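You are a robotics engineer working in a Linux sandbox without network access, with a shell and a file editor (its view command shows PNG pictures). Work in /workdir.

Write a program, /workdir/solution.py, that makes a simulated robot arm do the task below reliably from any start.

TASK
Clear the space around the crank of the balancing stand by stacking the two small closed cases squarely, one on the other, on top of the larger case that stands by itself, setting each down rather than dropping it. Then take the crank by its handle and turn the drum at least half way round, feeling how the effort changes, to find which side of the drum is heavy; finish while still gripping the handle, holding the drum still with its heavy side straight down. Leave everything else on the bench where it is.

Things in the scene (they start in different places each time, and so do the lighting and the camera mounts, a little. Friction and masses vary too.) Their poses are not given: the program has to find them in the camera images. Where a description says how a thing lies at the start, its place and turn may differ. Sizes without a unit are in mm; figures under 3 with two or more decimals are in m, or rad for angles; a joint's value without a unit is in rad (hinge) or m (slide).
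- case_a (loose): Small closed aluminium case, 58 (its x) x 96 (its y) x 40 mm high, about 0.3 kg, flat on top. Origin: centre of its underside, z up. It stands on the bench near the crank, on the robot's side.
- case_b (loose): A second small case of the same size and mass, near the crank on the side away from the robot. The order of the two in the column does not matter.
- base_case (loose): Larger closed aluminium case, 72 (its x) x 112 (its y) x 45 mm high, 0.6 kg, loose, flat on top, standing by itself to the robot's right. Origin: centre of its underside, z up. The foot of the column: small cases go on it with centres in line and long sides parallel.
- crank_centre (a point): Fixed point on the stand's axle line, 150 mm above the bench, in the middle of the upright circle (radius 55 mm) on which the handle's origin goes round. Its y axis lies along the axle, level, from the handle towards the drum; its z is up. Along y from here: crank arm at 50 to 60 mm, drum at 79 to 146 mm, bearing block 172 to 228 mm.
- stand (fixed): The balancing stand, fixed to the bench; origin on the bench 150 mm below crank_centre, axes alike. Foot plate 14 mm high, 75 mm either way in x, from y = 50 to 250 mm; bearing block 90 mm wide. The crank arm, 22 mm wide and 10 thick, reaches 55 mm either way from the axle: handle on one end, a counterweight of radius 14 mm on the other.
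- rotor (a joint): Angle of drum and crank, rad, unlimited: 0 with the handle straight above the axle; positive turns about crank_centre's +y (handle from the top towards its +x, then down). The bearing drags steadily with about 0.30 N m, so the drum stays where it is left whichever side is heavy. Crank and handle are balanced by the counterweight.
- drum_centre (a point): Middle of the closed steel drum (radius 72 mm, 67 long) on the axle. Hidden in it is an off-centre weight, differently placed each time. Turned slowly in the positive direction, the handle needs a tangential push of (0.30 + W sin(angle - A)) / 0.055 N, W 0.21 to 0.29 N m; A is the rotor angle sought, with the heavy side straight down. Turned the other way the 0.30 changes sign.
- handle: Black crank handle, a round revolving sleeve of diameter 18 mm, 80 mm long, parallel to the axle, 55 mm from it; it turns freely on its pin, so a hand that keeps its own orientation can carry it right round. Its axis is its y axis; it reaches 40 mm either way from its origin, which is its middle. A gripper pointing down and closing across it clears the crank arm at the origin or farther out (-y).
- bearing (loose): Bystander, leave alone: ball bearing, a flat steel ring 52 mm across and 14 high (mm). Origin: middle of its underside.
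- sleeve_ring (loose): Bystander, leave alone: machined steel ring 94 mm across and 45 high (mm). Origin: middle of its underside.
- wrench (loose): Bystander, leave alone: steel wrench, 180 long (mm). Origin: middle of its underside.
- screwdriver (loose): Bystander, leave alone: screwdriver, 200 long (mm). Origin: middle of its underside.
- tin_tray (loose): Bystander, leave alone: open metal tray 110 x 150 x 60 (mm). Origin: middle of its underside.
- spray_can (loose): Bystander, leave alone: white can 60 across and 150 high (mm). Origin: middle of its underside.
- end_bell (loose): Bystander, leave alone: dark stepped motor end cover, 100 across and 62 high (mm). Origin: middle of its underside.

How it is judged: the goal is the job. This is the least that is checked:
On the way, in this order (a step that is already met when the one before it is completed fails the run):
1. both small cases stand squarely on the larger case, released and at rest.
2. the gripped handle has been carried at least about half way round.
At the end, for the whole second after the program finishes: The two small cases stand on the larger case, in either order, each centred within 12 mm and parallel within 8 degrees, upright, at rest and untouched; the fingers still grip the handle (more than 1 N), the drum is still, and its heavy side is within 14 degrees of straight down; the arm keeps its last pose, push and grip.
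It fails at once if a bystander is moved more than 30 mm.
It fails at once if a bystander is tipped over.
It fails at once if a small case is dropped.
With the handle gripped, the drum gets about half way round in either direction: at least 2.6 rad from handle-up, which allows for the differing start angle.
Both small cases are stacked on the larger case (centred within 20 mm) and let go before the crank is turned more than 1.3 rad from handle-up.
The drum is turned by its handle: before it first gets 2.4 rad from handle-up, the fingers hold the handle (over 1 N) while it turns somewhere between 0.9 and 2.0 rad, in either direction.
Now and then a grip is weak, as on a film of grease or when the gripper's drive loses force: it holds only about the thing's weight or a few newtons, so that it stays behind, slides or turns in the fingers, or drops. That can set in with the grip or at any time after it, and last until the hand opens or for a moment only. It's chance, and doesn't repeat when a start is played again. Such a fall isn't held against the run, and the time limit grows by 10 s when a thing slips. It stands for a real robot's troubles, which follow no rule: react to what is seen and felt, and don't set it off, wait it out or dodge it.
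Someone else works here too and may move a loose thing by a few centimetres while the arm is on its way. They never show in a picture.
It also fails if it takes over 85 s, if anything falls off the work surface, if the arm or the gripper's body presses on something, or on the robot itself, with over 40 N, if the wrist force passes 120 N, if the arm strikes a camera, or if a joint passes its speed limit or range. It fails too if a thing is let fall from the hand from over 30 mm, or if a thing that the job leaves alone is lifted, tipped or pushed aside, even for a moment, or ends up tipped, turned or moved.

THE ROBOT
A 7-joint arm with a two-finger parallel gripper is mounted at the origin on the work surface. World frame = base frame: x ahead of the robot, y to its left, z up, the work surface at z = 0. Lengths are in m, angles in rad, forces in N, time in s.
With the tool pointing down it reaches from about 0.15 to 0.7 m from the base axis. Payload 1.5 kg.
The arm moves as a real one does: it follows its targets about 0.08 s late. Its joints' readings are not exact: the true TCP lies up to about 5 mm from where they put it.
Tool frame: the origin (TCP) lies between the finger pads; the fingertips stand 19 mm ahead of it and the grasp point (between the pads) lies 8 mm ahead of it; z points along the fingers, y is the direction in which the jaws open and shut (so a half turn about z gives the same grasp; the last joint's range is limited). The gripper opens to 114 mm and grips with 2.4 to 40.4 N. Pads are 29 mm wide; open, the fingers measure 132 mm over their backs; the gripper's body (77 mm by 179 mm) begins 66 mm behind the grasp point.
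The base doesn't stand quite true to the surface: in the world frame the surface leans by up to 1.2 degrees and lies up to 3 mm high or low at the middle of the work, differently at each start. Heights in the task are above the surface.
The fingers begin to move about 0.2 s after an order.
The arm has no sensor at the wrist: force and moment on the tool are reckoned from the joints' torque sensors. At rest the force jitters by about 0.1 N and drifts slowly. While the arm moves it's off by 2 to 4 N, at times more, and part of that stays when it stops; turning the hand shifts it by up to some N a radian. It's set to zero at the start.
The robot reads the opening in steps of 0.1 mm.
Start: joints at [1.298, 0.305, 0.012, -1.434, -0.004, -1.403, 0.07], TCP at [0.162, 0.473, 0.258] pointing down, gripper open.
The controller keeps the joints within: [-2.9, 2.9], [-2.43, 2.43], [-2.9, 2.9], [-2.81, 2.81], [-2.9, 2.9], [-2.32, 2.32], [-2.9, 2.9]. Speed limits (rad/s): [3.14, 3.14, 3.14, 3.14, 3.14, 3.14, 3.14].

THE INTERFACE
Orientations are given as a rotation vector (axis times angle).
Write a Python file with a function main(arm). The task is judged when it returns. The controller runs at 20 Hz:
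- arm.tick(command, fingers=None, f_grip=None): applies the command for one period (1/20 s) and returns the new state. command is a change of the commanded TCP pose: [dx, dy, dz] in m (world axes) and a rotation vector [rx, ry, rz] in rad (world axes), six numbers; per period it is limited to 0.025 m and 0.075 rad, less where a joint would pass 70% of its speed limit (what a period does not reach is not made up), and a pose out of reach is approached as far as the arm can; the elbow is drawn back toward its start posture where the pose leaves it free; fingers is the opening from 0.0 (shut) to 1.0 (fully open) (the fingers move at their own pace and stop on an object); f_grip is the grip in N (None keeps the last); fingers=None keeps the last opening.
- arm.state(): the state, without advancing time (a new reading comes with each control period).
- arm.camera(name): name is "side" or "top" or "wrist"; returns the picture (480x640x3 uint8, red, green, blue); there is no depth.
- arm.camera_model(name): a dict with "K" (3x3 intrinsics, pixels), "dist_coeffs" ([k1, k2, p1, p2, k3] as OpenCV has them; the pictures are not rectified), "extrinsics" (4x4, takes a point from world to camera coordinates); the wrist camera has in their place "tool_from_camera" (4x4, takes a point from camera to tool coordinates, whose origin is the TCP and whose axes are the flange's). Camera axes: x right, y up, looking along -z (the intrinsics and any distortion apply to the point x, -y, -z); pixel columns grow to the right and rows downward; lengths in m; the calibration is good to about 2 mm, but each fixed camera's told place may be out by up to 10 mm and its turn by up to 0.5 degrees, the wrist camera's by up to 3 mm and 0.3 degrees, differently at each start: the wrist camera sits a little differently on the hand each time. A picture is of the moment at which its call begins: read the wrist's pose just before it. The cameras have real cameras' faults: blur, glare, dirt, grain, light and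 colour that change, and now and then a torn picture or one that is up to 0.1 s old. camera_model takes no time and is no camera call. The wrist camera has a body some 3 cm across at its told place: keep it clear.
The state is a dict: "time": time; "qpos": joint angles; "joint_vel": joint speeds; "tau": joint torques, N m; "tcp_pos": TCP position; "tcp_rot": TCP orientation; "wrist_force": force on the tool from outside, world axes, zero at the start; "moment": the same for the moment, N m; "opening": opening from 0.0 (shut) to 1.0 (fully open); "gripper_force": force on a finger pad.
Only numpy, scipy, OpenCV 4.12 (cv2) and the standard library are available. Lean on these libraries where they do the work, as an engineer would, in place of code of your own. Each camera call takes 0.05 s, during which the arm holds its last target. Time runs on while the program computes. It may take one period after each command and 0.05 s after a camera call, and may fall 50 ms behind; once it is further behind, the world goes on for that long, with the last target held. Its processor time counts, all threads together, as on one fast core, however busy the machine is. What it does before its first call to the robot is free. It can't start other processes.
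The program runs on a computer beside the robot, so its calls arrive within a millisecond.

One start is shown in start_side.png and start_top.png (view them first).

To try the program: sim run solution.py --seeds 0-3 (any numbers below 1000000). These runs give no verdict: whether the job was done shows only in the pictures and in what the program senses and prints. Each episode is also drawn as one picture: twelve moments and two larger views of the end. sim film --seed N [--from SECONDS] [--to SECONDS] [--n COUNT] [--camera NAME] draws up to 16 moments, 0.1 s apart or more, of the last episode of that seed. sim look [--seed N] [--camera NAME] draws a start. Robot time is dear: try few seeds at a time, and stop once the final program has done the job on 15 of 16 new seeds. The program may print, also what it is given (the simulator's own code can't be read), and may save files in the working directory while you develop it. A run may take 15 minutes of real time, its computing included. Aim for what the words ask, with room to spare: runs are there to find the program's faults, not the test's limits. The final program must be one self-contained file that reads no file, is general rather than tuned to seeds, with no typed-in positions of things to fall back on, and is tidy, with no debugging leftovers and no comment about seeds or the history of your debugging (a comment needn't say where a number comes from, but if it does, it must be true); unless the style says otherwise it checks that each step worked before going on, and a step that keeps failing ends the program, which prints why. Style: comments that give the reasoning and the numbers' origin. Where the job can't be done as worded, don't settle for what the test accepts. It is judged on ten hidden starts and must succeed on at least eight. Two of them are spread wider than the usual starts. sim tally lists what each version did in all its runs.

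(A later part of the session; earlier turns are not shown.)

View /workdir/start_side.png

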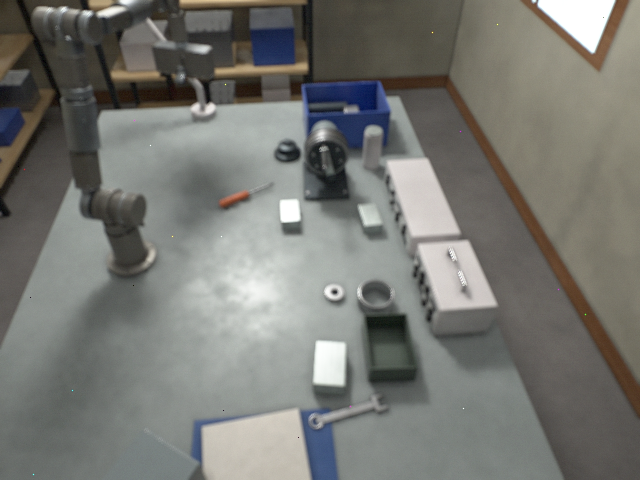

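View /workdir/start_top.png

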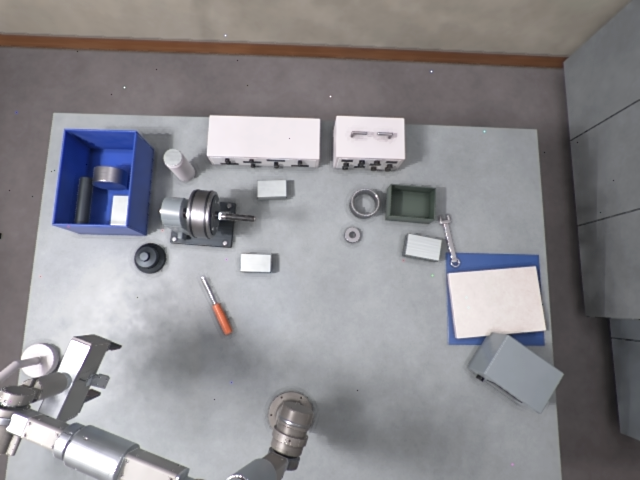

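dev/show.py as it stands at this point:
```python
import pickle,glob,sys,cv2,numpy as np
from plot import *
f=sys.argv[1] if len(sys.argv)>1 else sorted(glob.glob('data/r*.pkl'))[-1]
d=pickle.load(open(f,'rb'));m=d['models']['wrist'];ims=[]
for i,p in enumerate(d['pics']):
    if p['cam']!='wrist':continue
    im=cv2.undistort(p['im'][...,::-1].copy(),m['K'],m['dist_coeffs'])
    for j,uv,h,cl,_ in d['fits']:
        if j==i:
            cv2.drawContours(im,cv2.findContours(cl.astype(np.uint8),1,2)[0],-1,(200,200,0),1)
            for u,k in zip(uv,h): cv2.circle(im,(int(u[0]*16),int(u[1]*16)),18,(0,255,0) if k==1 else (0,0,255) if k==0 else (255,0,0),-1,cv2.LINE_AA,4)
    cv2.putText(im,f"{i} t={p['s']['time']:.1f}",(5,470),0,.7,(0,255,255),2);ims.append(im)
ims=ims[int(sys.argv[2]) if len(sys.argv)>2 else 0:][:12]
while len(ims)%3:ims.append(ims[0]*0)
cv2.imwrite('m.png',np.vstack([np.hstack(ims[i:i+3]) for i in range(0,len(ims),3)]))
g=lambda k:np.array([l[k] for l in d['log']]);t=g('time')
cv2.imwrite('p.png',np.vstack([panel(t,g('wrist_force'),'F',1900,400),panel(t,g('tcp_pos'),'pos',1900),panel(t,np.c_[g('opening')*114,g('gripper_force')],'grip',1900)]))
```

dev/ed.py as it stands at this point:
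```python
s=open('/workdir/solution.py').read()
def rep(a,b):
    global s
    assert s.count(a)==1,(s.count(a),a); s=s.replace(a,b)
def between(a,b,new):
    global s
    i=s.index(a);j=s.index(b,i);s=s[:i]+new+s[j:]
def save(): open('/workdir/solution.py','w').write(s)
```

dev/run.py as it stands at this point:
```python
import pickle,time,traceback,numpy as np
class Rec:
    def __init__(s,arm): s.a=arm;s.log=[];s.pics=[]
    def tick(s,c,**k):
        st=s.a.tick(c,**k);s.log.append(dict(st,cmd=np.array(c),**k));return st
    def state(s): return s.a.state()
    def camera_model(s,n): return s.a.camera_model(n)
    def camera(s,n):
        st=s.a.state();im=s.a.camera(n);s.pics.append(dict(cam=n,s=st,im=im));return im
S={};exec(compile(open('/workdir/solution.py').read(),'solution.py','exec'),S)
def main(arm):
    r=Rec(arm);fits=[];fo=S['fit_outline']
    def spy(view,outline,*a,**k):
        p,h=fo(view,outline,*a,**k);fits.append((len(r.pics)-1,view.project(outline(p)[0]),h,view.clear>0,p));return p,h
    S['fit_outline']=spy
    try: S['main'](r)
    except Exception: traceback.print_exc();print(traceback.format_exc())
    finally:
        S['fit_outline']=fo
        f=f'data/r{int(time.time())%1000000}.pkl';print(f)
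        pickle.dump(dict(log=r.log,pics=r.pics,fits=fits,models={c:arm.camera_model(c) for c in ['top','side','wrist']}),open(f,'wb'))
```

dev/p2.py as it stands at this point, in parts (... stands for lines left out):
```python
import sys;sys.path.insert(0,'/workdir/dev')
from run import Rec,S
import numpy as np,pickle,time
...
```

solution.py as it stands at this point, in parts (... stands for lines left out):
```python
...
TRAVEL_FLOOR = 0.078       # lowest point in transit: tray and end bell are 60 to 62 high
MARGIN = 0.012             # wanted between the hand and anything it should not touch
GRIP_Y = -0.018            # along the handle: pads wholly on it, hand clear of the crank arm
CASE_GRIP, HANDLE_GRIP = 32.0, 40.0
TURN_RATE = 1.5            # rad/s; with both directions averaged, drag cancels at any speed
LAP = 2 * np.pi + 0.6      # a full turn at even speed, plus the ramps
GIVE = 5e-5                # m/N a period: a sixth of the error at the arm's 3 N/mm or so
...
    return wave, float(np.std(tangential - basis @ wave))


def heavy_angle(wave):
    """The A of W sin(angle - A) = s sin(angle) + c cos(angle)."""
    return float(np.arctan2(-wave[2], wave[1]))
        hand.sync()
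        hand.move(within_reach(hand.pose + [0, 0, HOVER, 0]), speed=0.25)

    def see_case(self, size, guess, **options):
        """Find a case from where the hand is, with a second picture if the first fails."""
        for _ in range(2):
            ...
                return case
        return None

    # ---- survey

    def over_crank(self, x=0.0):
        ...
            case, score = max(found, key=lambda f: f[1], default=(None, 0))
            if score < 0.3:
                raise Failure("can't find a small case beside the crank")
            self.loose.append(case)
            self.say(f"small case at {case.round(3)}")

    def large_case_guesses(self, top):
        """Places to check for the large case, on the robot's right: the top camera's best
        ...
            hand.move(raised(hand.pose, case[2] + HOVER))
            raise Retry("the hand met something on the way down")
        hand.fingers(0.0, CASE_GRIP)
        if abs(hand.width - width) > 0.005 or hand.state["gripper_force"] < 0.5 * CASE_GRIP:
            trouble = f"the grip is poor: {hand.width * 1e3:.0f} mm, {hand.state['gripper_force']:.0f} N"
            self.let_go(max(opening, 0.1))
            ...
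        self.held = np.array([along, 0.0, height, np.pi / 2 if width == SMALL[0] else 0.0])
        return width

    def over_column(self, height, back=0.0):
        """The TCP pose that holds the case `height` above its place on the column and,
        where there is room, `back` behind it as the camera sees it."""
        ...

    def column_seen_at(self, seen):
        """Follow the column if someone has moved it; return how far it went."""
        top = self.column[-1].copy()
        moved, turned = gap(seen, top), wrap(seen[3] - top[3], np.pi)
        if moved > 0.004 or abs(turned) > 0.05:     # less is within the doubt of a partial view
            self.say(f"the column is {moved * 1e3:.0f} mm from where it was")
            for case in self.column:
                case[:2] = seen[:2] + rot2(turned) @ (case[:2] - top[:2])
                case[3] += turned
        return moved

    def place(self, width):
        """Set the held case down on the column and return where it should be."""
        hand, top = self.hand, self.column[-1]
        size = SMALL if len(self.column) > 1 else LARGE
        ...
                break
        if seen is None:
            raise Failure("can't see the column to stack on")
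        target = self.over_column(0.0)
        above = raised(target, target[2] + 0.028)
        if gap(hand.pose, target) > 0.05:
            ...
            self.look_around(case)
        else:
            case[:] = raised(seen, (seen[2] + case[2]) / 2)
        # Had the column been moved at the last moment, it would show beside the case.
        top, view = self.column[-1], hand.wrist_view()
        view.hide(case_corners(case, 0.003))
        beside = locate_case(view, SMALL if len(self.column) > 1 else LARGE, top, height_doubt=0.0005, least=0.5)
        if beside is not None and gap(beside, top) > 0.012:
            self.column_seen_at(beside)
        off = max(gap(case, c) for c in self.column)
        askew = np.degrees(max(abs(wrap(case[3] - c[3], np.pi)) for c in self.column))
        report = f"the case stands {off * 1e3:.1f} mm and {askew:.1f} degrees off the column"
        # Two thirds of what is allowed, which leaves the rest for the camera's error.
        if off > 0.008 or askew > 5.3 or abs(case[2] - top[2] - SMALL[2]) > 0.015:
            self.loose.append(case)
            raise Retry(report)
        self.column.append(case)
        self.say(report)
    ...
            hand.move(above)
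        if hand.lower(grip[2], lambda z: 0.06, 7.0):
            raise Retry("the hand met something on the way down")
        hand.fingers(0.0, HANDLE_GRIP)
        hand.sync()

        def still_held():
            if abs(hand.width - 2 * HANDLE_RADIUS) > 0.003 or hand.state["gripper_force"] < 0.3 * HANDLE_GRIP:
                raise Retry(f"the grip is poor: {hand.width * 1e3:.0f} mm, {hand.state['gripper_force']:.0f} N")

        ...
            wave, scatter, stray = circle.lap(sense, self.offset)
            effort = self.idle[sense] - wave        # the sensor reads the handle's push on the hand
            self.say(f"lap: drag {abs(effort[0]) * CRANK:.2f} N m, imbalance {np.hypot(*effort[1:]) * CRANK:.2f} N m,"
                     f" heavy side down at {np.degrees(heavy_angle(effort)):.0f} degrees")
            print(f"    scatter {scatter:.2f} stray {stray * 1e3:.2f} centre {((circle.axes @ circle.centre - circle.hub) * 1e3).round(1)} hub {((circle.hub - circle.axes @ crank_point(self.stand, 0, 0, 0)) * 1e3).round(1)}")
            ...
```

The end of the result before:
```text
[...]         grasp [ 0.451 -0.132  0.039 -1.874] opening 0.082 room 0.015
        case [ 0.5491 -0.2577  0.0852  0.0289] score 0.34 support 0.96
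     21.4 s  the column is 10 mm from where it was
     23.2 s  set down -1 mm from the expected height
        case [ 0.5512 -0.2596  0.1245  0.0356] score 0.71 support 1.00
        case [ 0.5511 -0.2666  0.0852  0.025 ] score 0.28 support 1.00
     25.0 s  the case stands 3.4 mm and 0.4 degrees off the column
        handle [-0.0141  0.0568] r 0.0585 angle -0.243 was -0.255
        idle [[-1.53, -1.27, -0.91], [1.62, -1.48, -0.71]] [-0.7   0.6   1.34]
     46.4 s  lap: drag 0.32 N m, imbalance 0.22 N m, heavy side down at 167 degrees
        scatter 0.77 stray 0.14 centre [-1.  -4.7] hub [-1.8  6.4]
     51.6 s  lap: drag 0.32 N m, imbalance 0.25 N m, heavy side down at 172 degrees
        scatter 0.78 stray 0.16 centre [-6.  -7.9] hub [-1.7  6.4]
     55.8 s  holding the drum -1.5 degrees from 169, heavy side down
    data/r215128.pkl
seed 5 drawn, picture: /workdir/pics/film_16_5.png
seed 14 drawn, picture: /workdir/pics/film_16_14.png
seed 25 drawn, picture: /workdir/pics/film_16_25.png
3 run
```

```bash
cd /workdir; python3 dev/show.py data/r215154.pkl; cp p.png p5.png; python3 dev/show.py data/r215128.pkl
```

View /workdir/m.png

View /workdir/p5.png

View /workdir/pics/film_16_25.png

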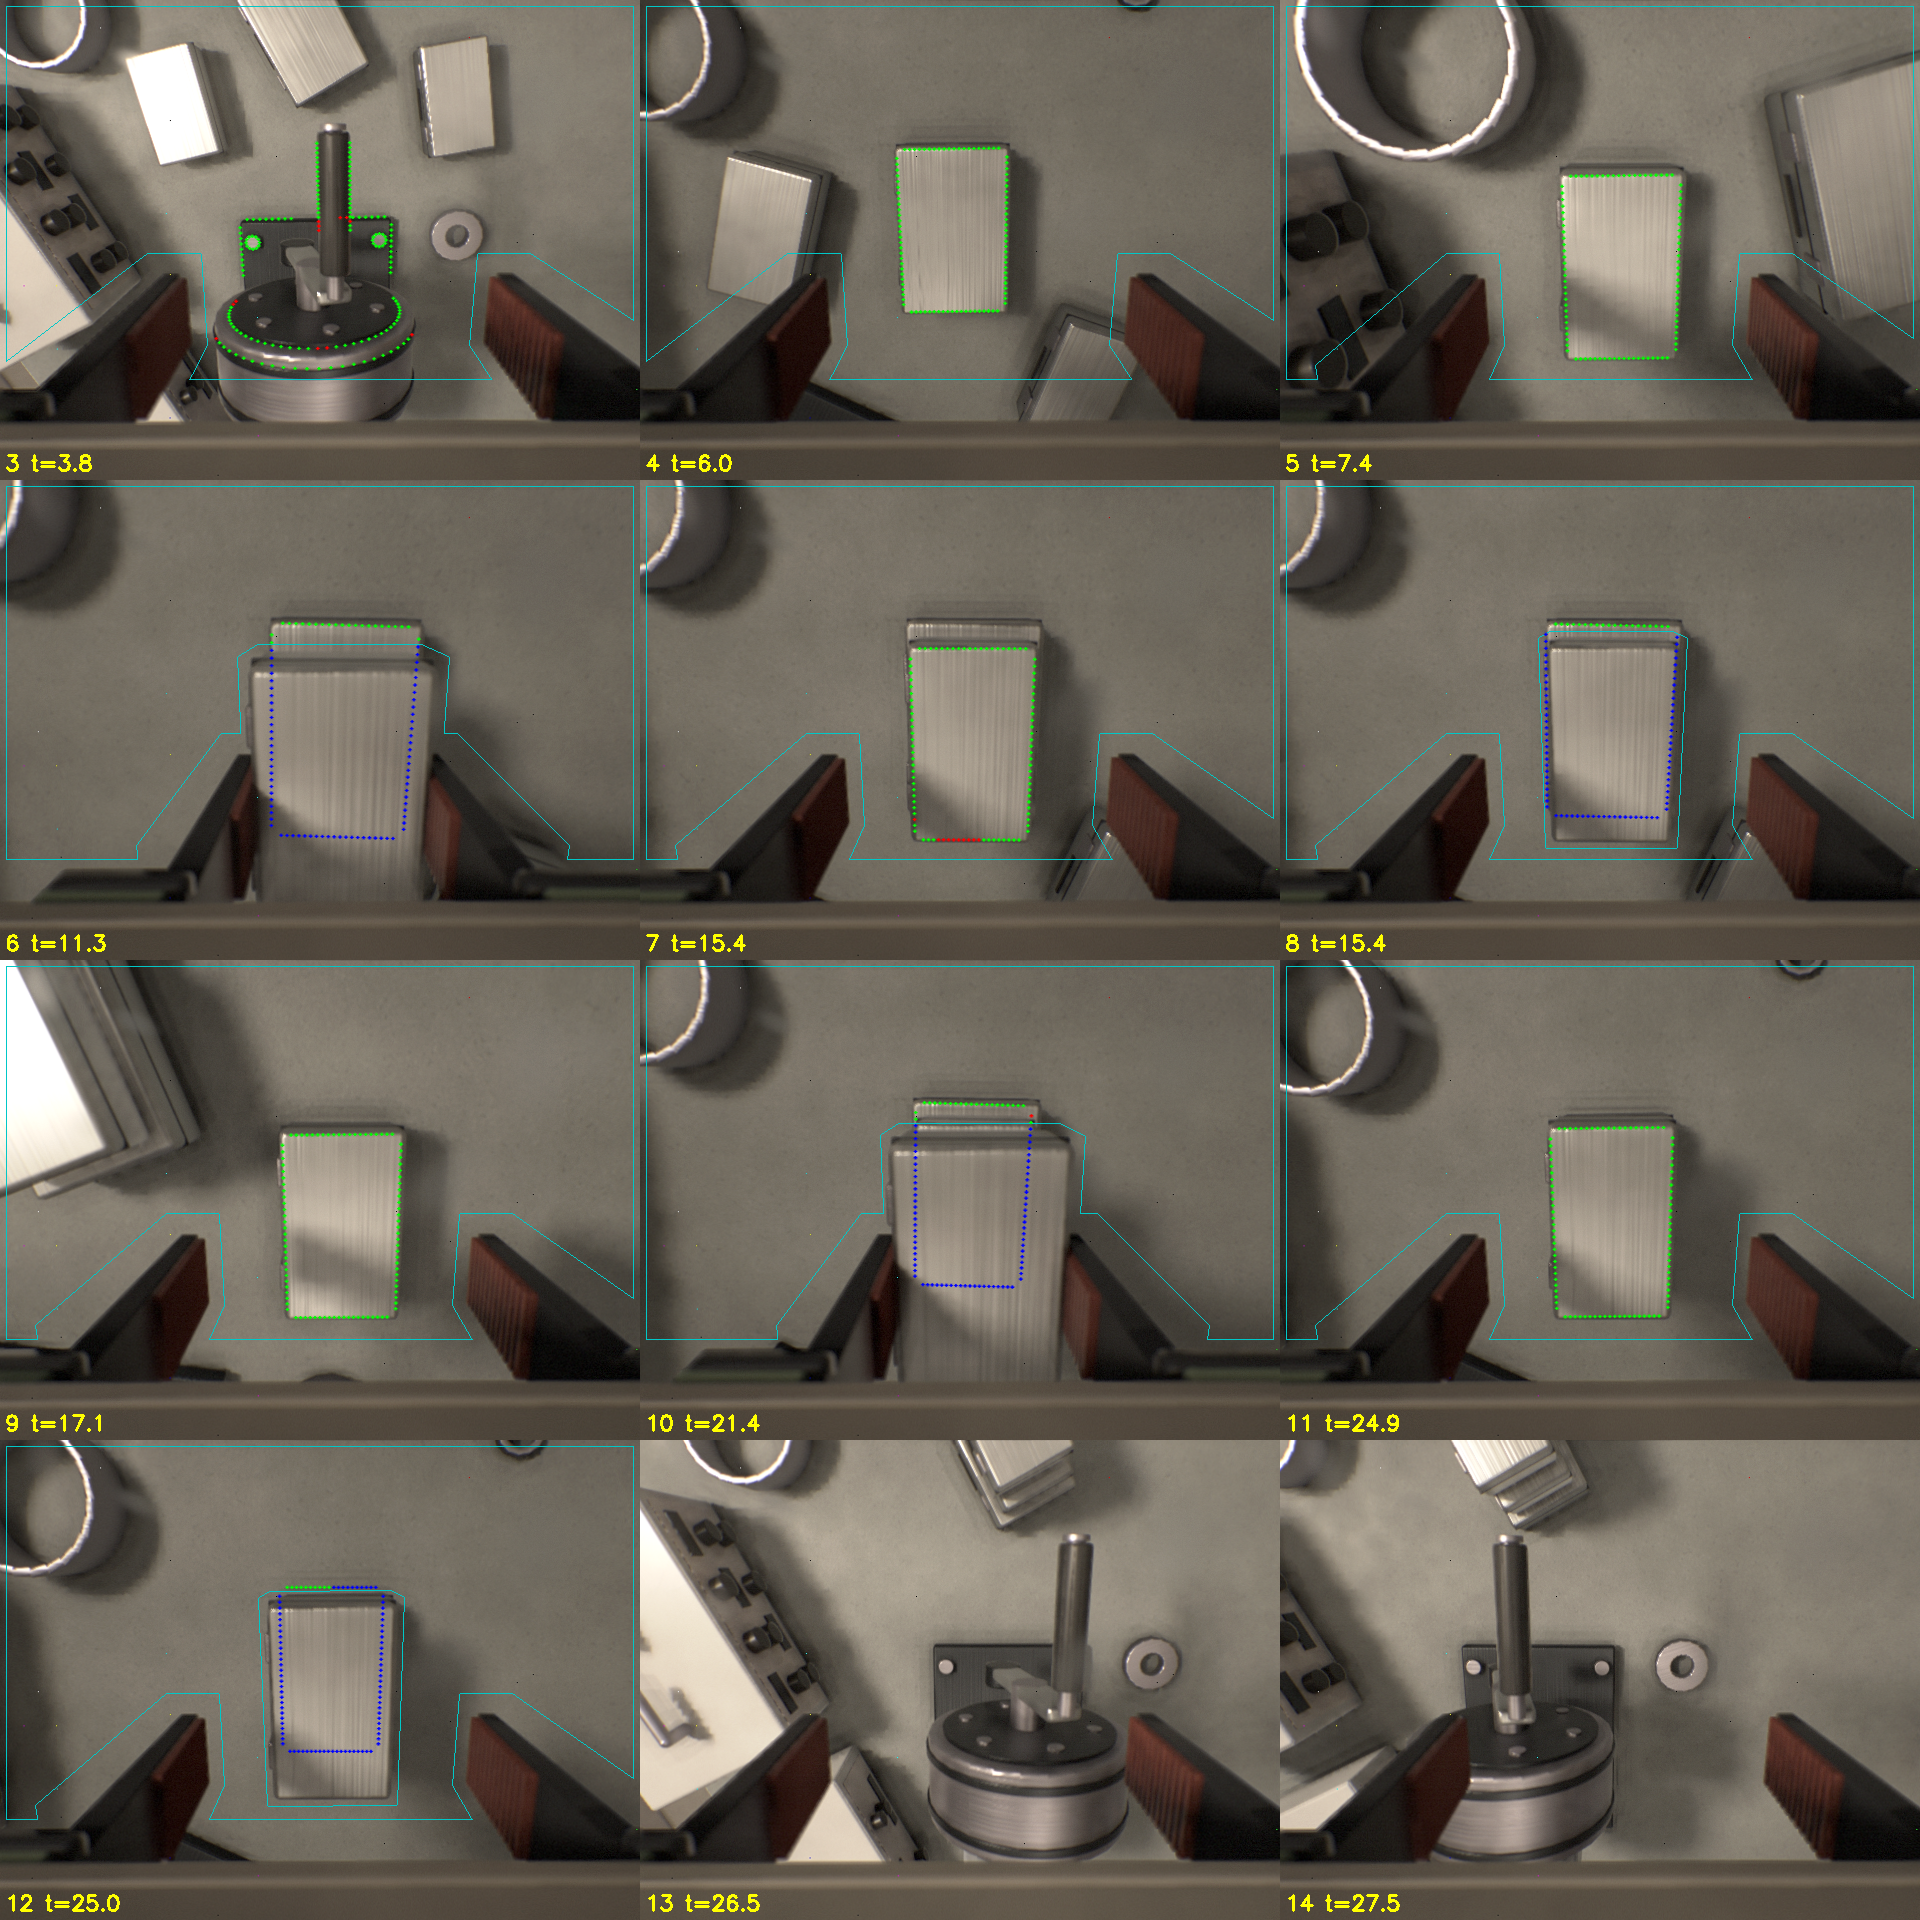

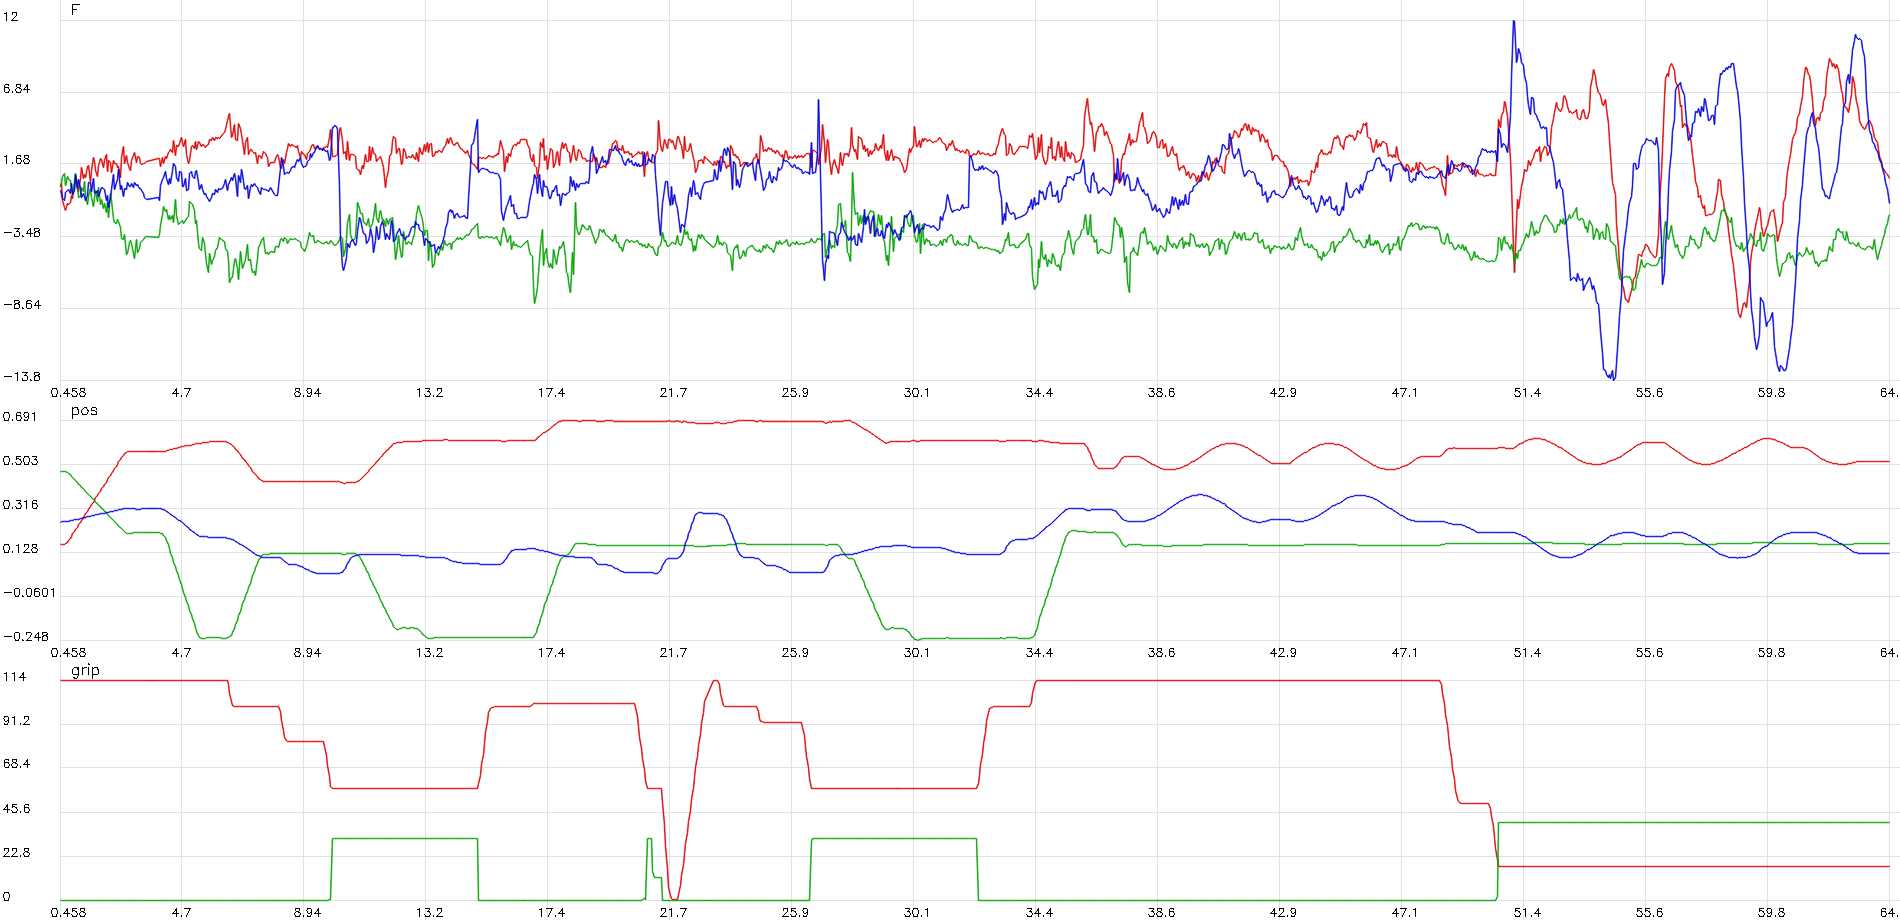

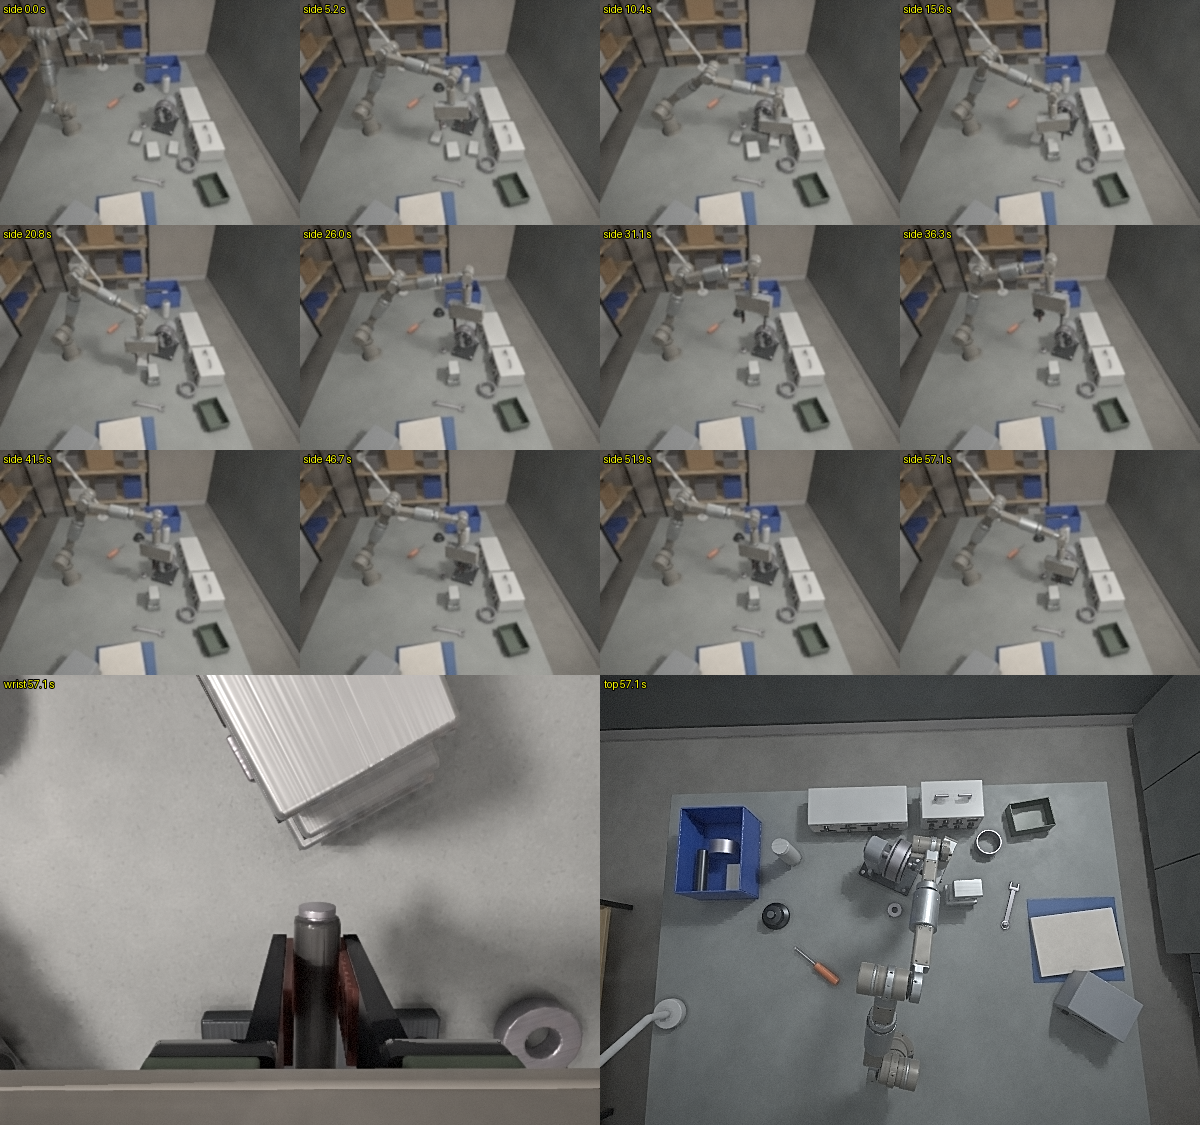

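```bash
cd /workdir/dev; python3 - <<'E'
from ed import *
rep("CASE_GRIP, HANDLE_GRIP = 32.0, 40.0\n","GRIP = 40.0                # all that the fingers have: neither cases nor handle are delicate\n")
s_=None
import ed
ed.s=ed.s.replace("0.5 * CASE_GRIP","0.6 * GRIP").replace("0.3 * HANDLE_GRIP","0.6 * GRIP").replace("CASE_GRIP","GRIP").replace("HANDLE_GRIP","GRIP")
between('    def see_case(','    # ---- survey','''    def look(self):
        view = self.hand.wrist_view()
        if self.held is not None:
            view.hide(to_world(self.hand.measured(), case_corners(self.held, 0.003)))
        return view

    def see_case(self, size, guess, **options):
        """Find a case from where the hand is, with a second picture if the first fails."""
        for _ in range(2):
            case = locate_case(self.look(), size, guess, **options)
            if case is not None:
                return case
        return None

''')
between('    def over_column(','        target = self.over_column(0.0)','''    def over_column(self):
        """The TCP pose at which the held case stands in its place on the column."""
        top, options = self.column[-1], []
        # Aim between the large case and the one on it, so that errors are shared out.
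        centre = np.mean([c[:2] for c in self.column], 0)
        turn = top[3] + np.mean([wrap(c[3] - top[3], np.pi) for c in self.column])
        for yaw in tool_yaws(top, turn - self.held[3]):
            pose = np.r_[centre - rot2(yaw) @ self.held[:2], top[2] + SMALL[2] - self.held[2], yaw]
            room = clearance([pose, pose + [0, 0, 0.04, 0]], self.obstacles(but=top), HAND_BOXES)
            options.append((room < 0.003, abs(yaw - self.hand.pose[3]), pose))
        return min(options, key=lambda o: o[:2])[2]

    def hang_back(self, places):
        """Go to the first (height, distance back) from the column that has room for the hand.
        Hanging back lets the camera see past the held case."""
        target, spheres = self.over_column(), self.obstacles(but=self.column[-1])
        for height, back in places:
            pose = target + np.r_[rot2(target[3]) @ [-back, 0], height, 0]
            if clearance(pose, spheres, self.boxes()) > MARGIN:
                break
        self.travel(pose)

    def top_size(self):
        return SMALL if len(self.column) > 1 else LARGE

    def column_in_place(self):
        """Whether the end of the column that shows past the held case is where it was.
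        So small a part can confirm a pose but not give one: the ends of two cases look alike."""
        top, view = self.column[-1], self.look()
        here, anywhere = (
            max((s for _, s in search_cases(view, self.top_size(), top[:2], top[2], span, top[3] + turns, 0.0017)), default=0)
            for span, turns in ((0.004, np.array([-0.03, 0, 0.03])), (0.06, np.arange(-0.4, 0.41, 0.05))))
        print(f"    in place {here:.2f} {anywhere:.2f}")
        return here > max(0.28, 0.8 * anywhere)

    def column_seen_at(self, seen):
        """Move the known column to where its top is seen; return how far that is."""
        top = self.column[-1].copy()
        moved, turned = gap(seen, top), wrap(seen[3] - top[3], np.pi)
        self.say(f"the column is {moved * 1e3:.0f} mm from where it was")
        for case in self.column:
            case[:2] = seen[:2] + rot2(turned) @ (case[:2] - top[:2])
            case[3] += turned
        return moved

    def place(self, width):
        """Set the held case down on the column and return where it should be."""
        hand, top = self.hand, self.column[-1]
        for _ in range(3):
            self.hang_back([(0.035, back) for back in (0.04, 0.03, 0.02, 0.01, 0.0)])
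            if self.column_in_place():
                break
            # Someone may have moved it.  From higher and farther back all of its top shows.
            self.hang_back([(height, 0.10) for height in (0.09, 0.13, 0.17, 0.21)])
            seen = self.see_case(self.top_size(), top, span=0.08, height_doubt=0.0005, least=0.4)
            if seen is not None and self.column_seen_at(seen) < 0.008:
                break
        else:
            raise Failure("can't see the column to stack on")
''')
rep("target = self.over_column(0.0)","target = self.over_column()")
between("        # Had the column been moved","        off = max(",'''        top = self.column[-1]
        if abs(case[2] - top[2] - SMALL[2]) > 0.015:
            self.loose.append(case)
            raise Retry("the case isn't on the column")
        # Had the column been moved at the last moment, it would show beside the case.
        view = self.look()
        view.hide(case_corners(case, 0.003))
        beside = locate_case(view, self.top_size(), top, height_doubt=0.0005, least=0.48)
        if beside is not None and gap(beside, top) > 0.012:
            self.column_seen_at(beside)
''')
rep(" or abs(case[2] - top[2] - SMALL[2]) > 0.015:\n            self.loose.append(case)\n            raise Retry(report)",":\n            self.loose.append(case)\n            raise Retry(report)")
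save()
E
cd ..; cat > dev/run2.py <<'E'
# after the job: watch the hold for 1.5 s, then repeat the free-air laps in front of the crank at its true height
import sys;sys.path.insert(0,'/workdir/dev')
import run,numpy as np
S=run.S
orig=S['Job'].run
def extra(j):
    orig(j);h=j.hand;p=h.measured();h.wait(1.2);print('drift after end mm',((h.measured()-p)*1e3).round(2),'load',(h.force-j.offset).round(1))
    if h.state['time']>66: return
    j.stand[4]=S['heavy_angle'](np.mean(list(j.effort.values()),0));j.let_go(0.02+.02)
    g=j.crank_pose(0);g[:2]+=S['rot2'](j.stand[3])@[0,-.10]
    if S['gap'](g,j.column[0])<.17: return
    h.move(S['raised'](h.pose,.27));j.travel(g);c=S['Circle'](h,j.stand[3],0)
    idle={s:c.lap(s)[0] for s in (1,-1)}
    e=np.mean([j.effort[s]-j.idle[s]+idle[s] for s in (1,-1)],0)
    print('post idle',np.round(list(idle.values()),2).tolist(),'A',np.degrees(S['heavy_angle'](e)).round(1),'W',(np.hypot(*e[1:])*.055).round(3))
S['Job'].run=extra
main=run.main
E
sim run dev/run2.py --seeds 25,11,13,15 | grep -v "^        case"
```

```text
seed 25: ran (63.73 s, 0.63 s of it while the program computed)
  peaks (forces smoothed over 0.04 s; joint_speed as a share of its limit): {'wrist_N': 14.17, 'joint_speed': 0.47}
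  printed:
        stand [ 0.5954 -0.1316 -0.001  -0.4532 -0.2541  0.0006  0.0169] support 0.90 0.94
      3.8 s  stand at [ 0.595 -0.132 -0.001], turned -0.45, crank at -0.25
      3.8 s  small case at [ 0.453 -0.134  0.039 -0.314]
      3.8 s  small case at [ 0.678 -0.243  0.039 -0.244]
      6.0 s  large case at [ 0.546 -0.248  0.045  0.049]
        grasp [ 0.678 -0.243  0.038 -1.815] opening 0.082 room 0.028
        grasp [ 0.674 -0.241  0.037 -1.807] opening 0.082 room 0.025
        in place 0.37 0.37
     13.6 s  set down +1 mm from the expected height
     15.4 s  the case stands 0.5 mm and 0.0 degrees off the column
        grasp [ 0.453 -0.134  0.038 -1.885] opening 0.082 room 0.012
        grasp [ 0.451 -0.132  0.038 -1.872] opening 0.082 room 0.015
        in place 0.28 0.34
     23.1 s  the column is 2 mm from where it was
     26.5 s  set down -1 mm from the expected height
     28.3 s  the case stands 1.4 mm and 0.4 degrees off the column
        handle [-0.014   0.0568] r 0.0585 angle -0.242 was -0.254
        idle [[-1.58, -1.75, -0.86], [1.5, -1.32, -0.98]] [-0.82  0.53  1.34]
     49.7 s  lap: drag 0.33 N m, imbalance 0.28 N m, heavy side down at 166 degrees
        scatter 0.66 stray 0.17 centre [-0.9 -5.2] hub [-1.7  6.5]
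     54.9 s  lap: drag 0.33 N m, imbalance 0.22 N m, heavy side down at 167 degrees
        scatter 0.58 stray 0.18 centre [-5.9 -7.9] hub [-1.7  6.4]
     59.6 s  holding the drum -3.3 degrees from 167, heavy side down
    drift after end mm [-0.  0.  0.  0.] load [-4.7  0.3  2. ]
    data/r215367.pkl
seed 11: ran (72.38 s, 0.57 s of it while the program computed)
  peaks (forces smoothed over 0.04 s; joint_speed as a share of its limit): {'wrist_N': 15.48, 'joint_speed': 0.42}
  printed:
        stand [ 0.5489 -0.0489 -0.0047 -0.0995  0.161  -0.0085  0.0096] support 0.95 0.97
      3.5 s  stand at [ 0.549 -0.049 -0.005], turned -0.10, crank at 0.16
      3.5 s  small case at [ 0.421 -0.067  0.035 -0.314]
      3.5 s  small case at [ 0.672 -0.105  0.035 -0.105]
      5.9 s  large case at [ 0.451 -0.408  0.042  0.113]
        grasp [ 0.421 -0.067  0.034 -1.885] opening 0.082 room 0.030
        grasp [ 0.422 -0.067  0.034 -1.838] opening 0.082 room 0.030
        in place 0.64 0.64
     14.1 s  set down +1 mm from the expected height
     15.8 s  the case stands 3.7 mm and 0.2 degrees off the column
        grasp [ 0.672 -0.105  0.034 -1.676] opening 0.082 room 0.020
        grasp [ 0.671 -0.107  0.035 -1.657] opening 0.082 room 0.019
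        in place 0.64 0.64
     24.9 s  set down -0 mm from the expected height
     26.6 s  the case stands 6.3 mm and 1.1 degrees off the column
        handle [0.0087 0.0562] r 0.0568 angle 0.154 was 0.161
        idle [[-1.41, -0.72, 0.03], [1.69, -0.51, -0.38]] [0.13 2.35 0.59]
     48.2 s  lap: drag 0.33 N m, imbalance 0.28 N m, heavy side down at -102 degrees
        scatter 0.57 stray 0.13 centre [ 2.  -3.9] hub [1.5 7.2]
     53.4 s  lap: drag 0.32 N m, imbalance 0.28 N m, heavy side down at -106 degrees
        scatter 0.53 stray 0.20 centre [-3.1 -3.4] hub [1.6 7.2]
     56.2 s  holding the drum +1.2 degrees from -104, heavy side down
    drift after end mm [-0.1   0.06  0.59 -0.23] load [-4.2 -4.3 -3.3]
    post idle [[-1.88, -0.75, -0.38], [1.44, -0.92, 0.04]] A -106.5 W 0.284
    data/r215380.pkl
seed 13: ran (79.88 s, 1.02 s of it while the program computed)
  peaks (forces smoothed over 0.04 s; joint_speed as a share of its limit): {'wrist_N': 14.11, 'joint_speed': 0.51}; upsets: ['base_case was moved 32 mm at 6.4 s']
  printed:
        stand [ 0.5414  0.19    0.0021 -0.2316  0.2435  0.0043 -0.0011] support 0.70 0.91
        stand [ 0.542   0.1916  0.0012 -0.234   0.2526  0.0083  0.0039] support 0.95 0.96
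      5.1 s  stand at [0.542 0.192 0.001], turned -0.23, crank at 0.25
      5.1 s  small case at [ 0.411  0.191  0.041 -0.454]
      5.1 s  small case at [ 0.658  0.135  0.041 -0.105]
      7.2 s  large case at [ 0.546 -0.221  0.044  0.256]
        grasp [ 0.663  0.135  0.04  -1.676] opening 0.092 room 0.014
        grasp [ 0.663  0.135  0.039 -1.64 ] opening 0.092 room 0.014
        in place 0.62 0.58
     15.8 s  set down +1 mm from the expected height
     17.6 s  the case stands 3.2 mm and 0.1 degrees off the column
        grasp [ 0.411  0.191  0.04  -2.025] opening 0.082 room 0.037
        grasp [ 0.411  0.194  0.04  -2.047] opening 0.082 room 0.037
     22.2 s  the case has slipped out of the fingers
        candidate [ 0.404  0.196  0.04  -0.476] 0.82 1.00
     23.7 s  stack: the case isn't on the column
        grasp [ 0.404  0.196  0.04  -2.047] opening 0.082 room 0.044
        grasp [ 0.404  0.196  0.041 -2.048] opening 0.082 room 0.044
        in place 0.58 0.58
     32.0 s  set down -1 mm from the expected height
     33.7 s  the case stands 5.9 mm and 1.0 degrees off the column
        handle [0.0144 0.0549] r 0.0567 angle 0.257 was 0.253
        idle [[-1.63, -0.03, 5.21], [1.69, -0.26, 5.47]] [5.69 0.16 0.07]
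     55.4 s  lap: drag 0.30 N m, imbalance 0.22 N m, heavy side down at -124 degrees
        scatter 0.56 stray 0.14 centre [ 5.3 -5.4] hub [3.3 7.2]
     60.6 s  lap: drag 0.32 N m, imbalance 0.21 N m, heavy side down at -127 degrees
        scatter 0.71 stray 0.29 centre [-1.6 -4.4] hub [3.4 7.1]
     63.7 s  holding the drum +0.7 degrees from -126, heavy side down
    drift after end mm [ 0.02 -0.09  0.17  1.17] load [-3.4  6.1 -7.7]
    post idle [[-1.62, -0.73, 5.36], [1.83, -0.41, 4.79]] A -133.0 W 0.217
    data/r215410.pkl
seed 15: ran (36.92 s, 0.72 s of it while the program computed)
  peaks (forces smoothed over 0.04 s; joint_speed as a share of its limit): {'wrist_N': 6.91, 'joint_speed': 0.73}
  printed:
        stand [ 0.5693  0.1376  0.0009  0.2354 -0.261  -0.013  -0.0056] support 0.97 0.94
      3.3 s  stand at [0.569 0.138 0.001], turned 0.24, crank at -0.26
      3.3 s  small case at [0.465 0.048 0.041 0.175]
      3.3 s  small case at [0.698 0.14  0.041 0.384]
      6.1 s  large case at [ 0.698 -0.44   0.05   0.038]
        grasp [ 0.46   0.047  0.04  -1.396] opening 0.092 room 0.012
        grasp [ 0.459  0.045  0.039 -1.411] opening 0.092 room 0.014
        in place 0.64 0.63
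     16.4 s  set down +6 mm from the expected height
     18.6 s  stack: the case stands 31.1 mm and 0.8 degrees off the column
        grasp [ 0.653 -0.409  0.09  -1.518] opening 0.114 room 0.022
        grasp [ 0.653 -0.409  0.091 -1.514] opening 0.114 room 0.022
        in place 0.54 0.54
     26.5 s  set down +2 mm from the expected height
     28.7 s  stack: the case stands 12.7 mm and 4.2 degrees off the column
        grasp [ 0.667 -0.433  0.088 -1.606] opening 0.114 room 0.019
        grasp [ 0.663 -0.437  0.088 -1.602] opening 0.114 room 0.020
        grasp [ 0.663 -0.437  0.088 -1.602] opening 0.114 room 0.020
        grasp [ 0.663 -0.438  0.088 -1.6  ] opening 0.114 room 0.019
        grasp [ 0.663 -0.438  0.088 -1.6  ] opening 0.114 room 0.019
        grasp [ 0.663 -0.438  0.088 -1.607] opening 0.114 room 0.019
        grasp [ 0.663 -0.438  0.088 -1.607] opening 0.114 room 0.019
        grasp [ 0.663 -0.438  0.087 -1.595] opening 0.114 room 0.018
     32.8 s  stack: there is no steady view of the case
        grasp [ 0.663 -0.438  0.087 -1.595] opening 0.114 room 0.018
        grasp [ 0.663 -0.438  0.087 -1.6  ] opening 0.114 room 0.019
        grasp [ 0.663 -0.438  0.087 -1.6  ] opening 0.114 room 0.019
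        grasp [ 0.663 -0.439  0.088 -1.595] opening 0.114 room 0.019
        grasp [ 0.663 -0.439  0.088 -1.595] opening 0.114 room 0.019
        grasp [ 0.663 -0.439  0.088 -1.604] opening 0.114 room 0.019
        grasp [ 0.663 -0.439  0.088 -1.604] opening 0.114 room 0.019
        grasp [ 0.663 -0.438  0.087 -1.598] opening 0.114 room 0.019
     35.5 s  stack: there is no steady view of the case
     35.5 s  stopped: stack failed 4 times; the last time, there is no steady view of the case
    data/r215332.pkl
seed 11 drawn, picture: /workdir/pics/film_20_11.png
seed 13 drawn, picture: /workdir/pics/film_20_13.png
seed 15 drawn, picture: /workdir/pics/film_20_15.png
seed 25 drawn, picture: /workdir/pics/film_20_25.png
4 run
```

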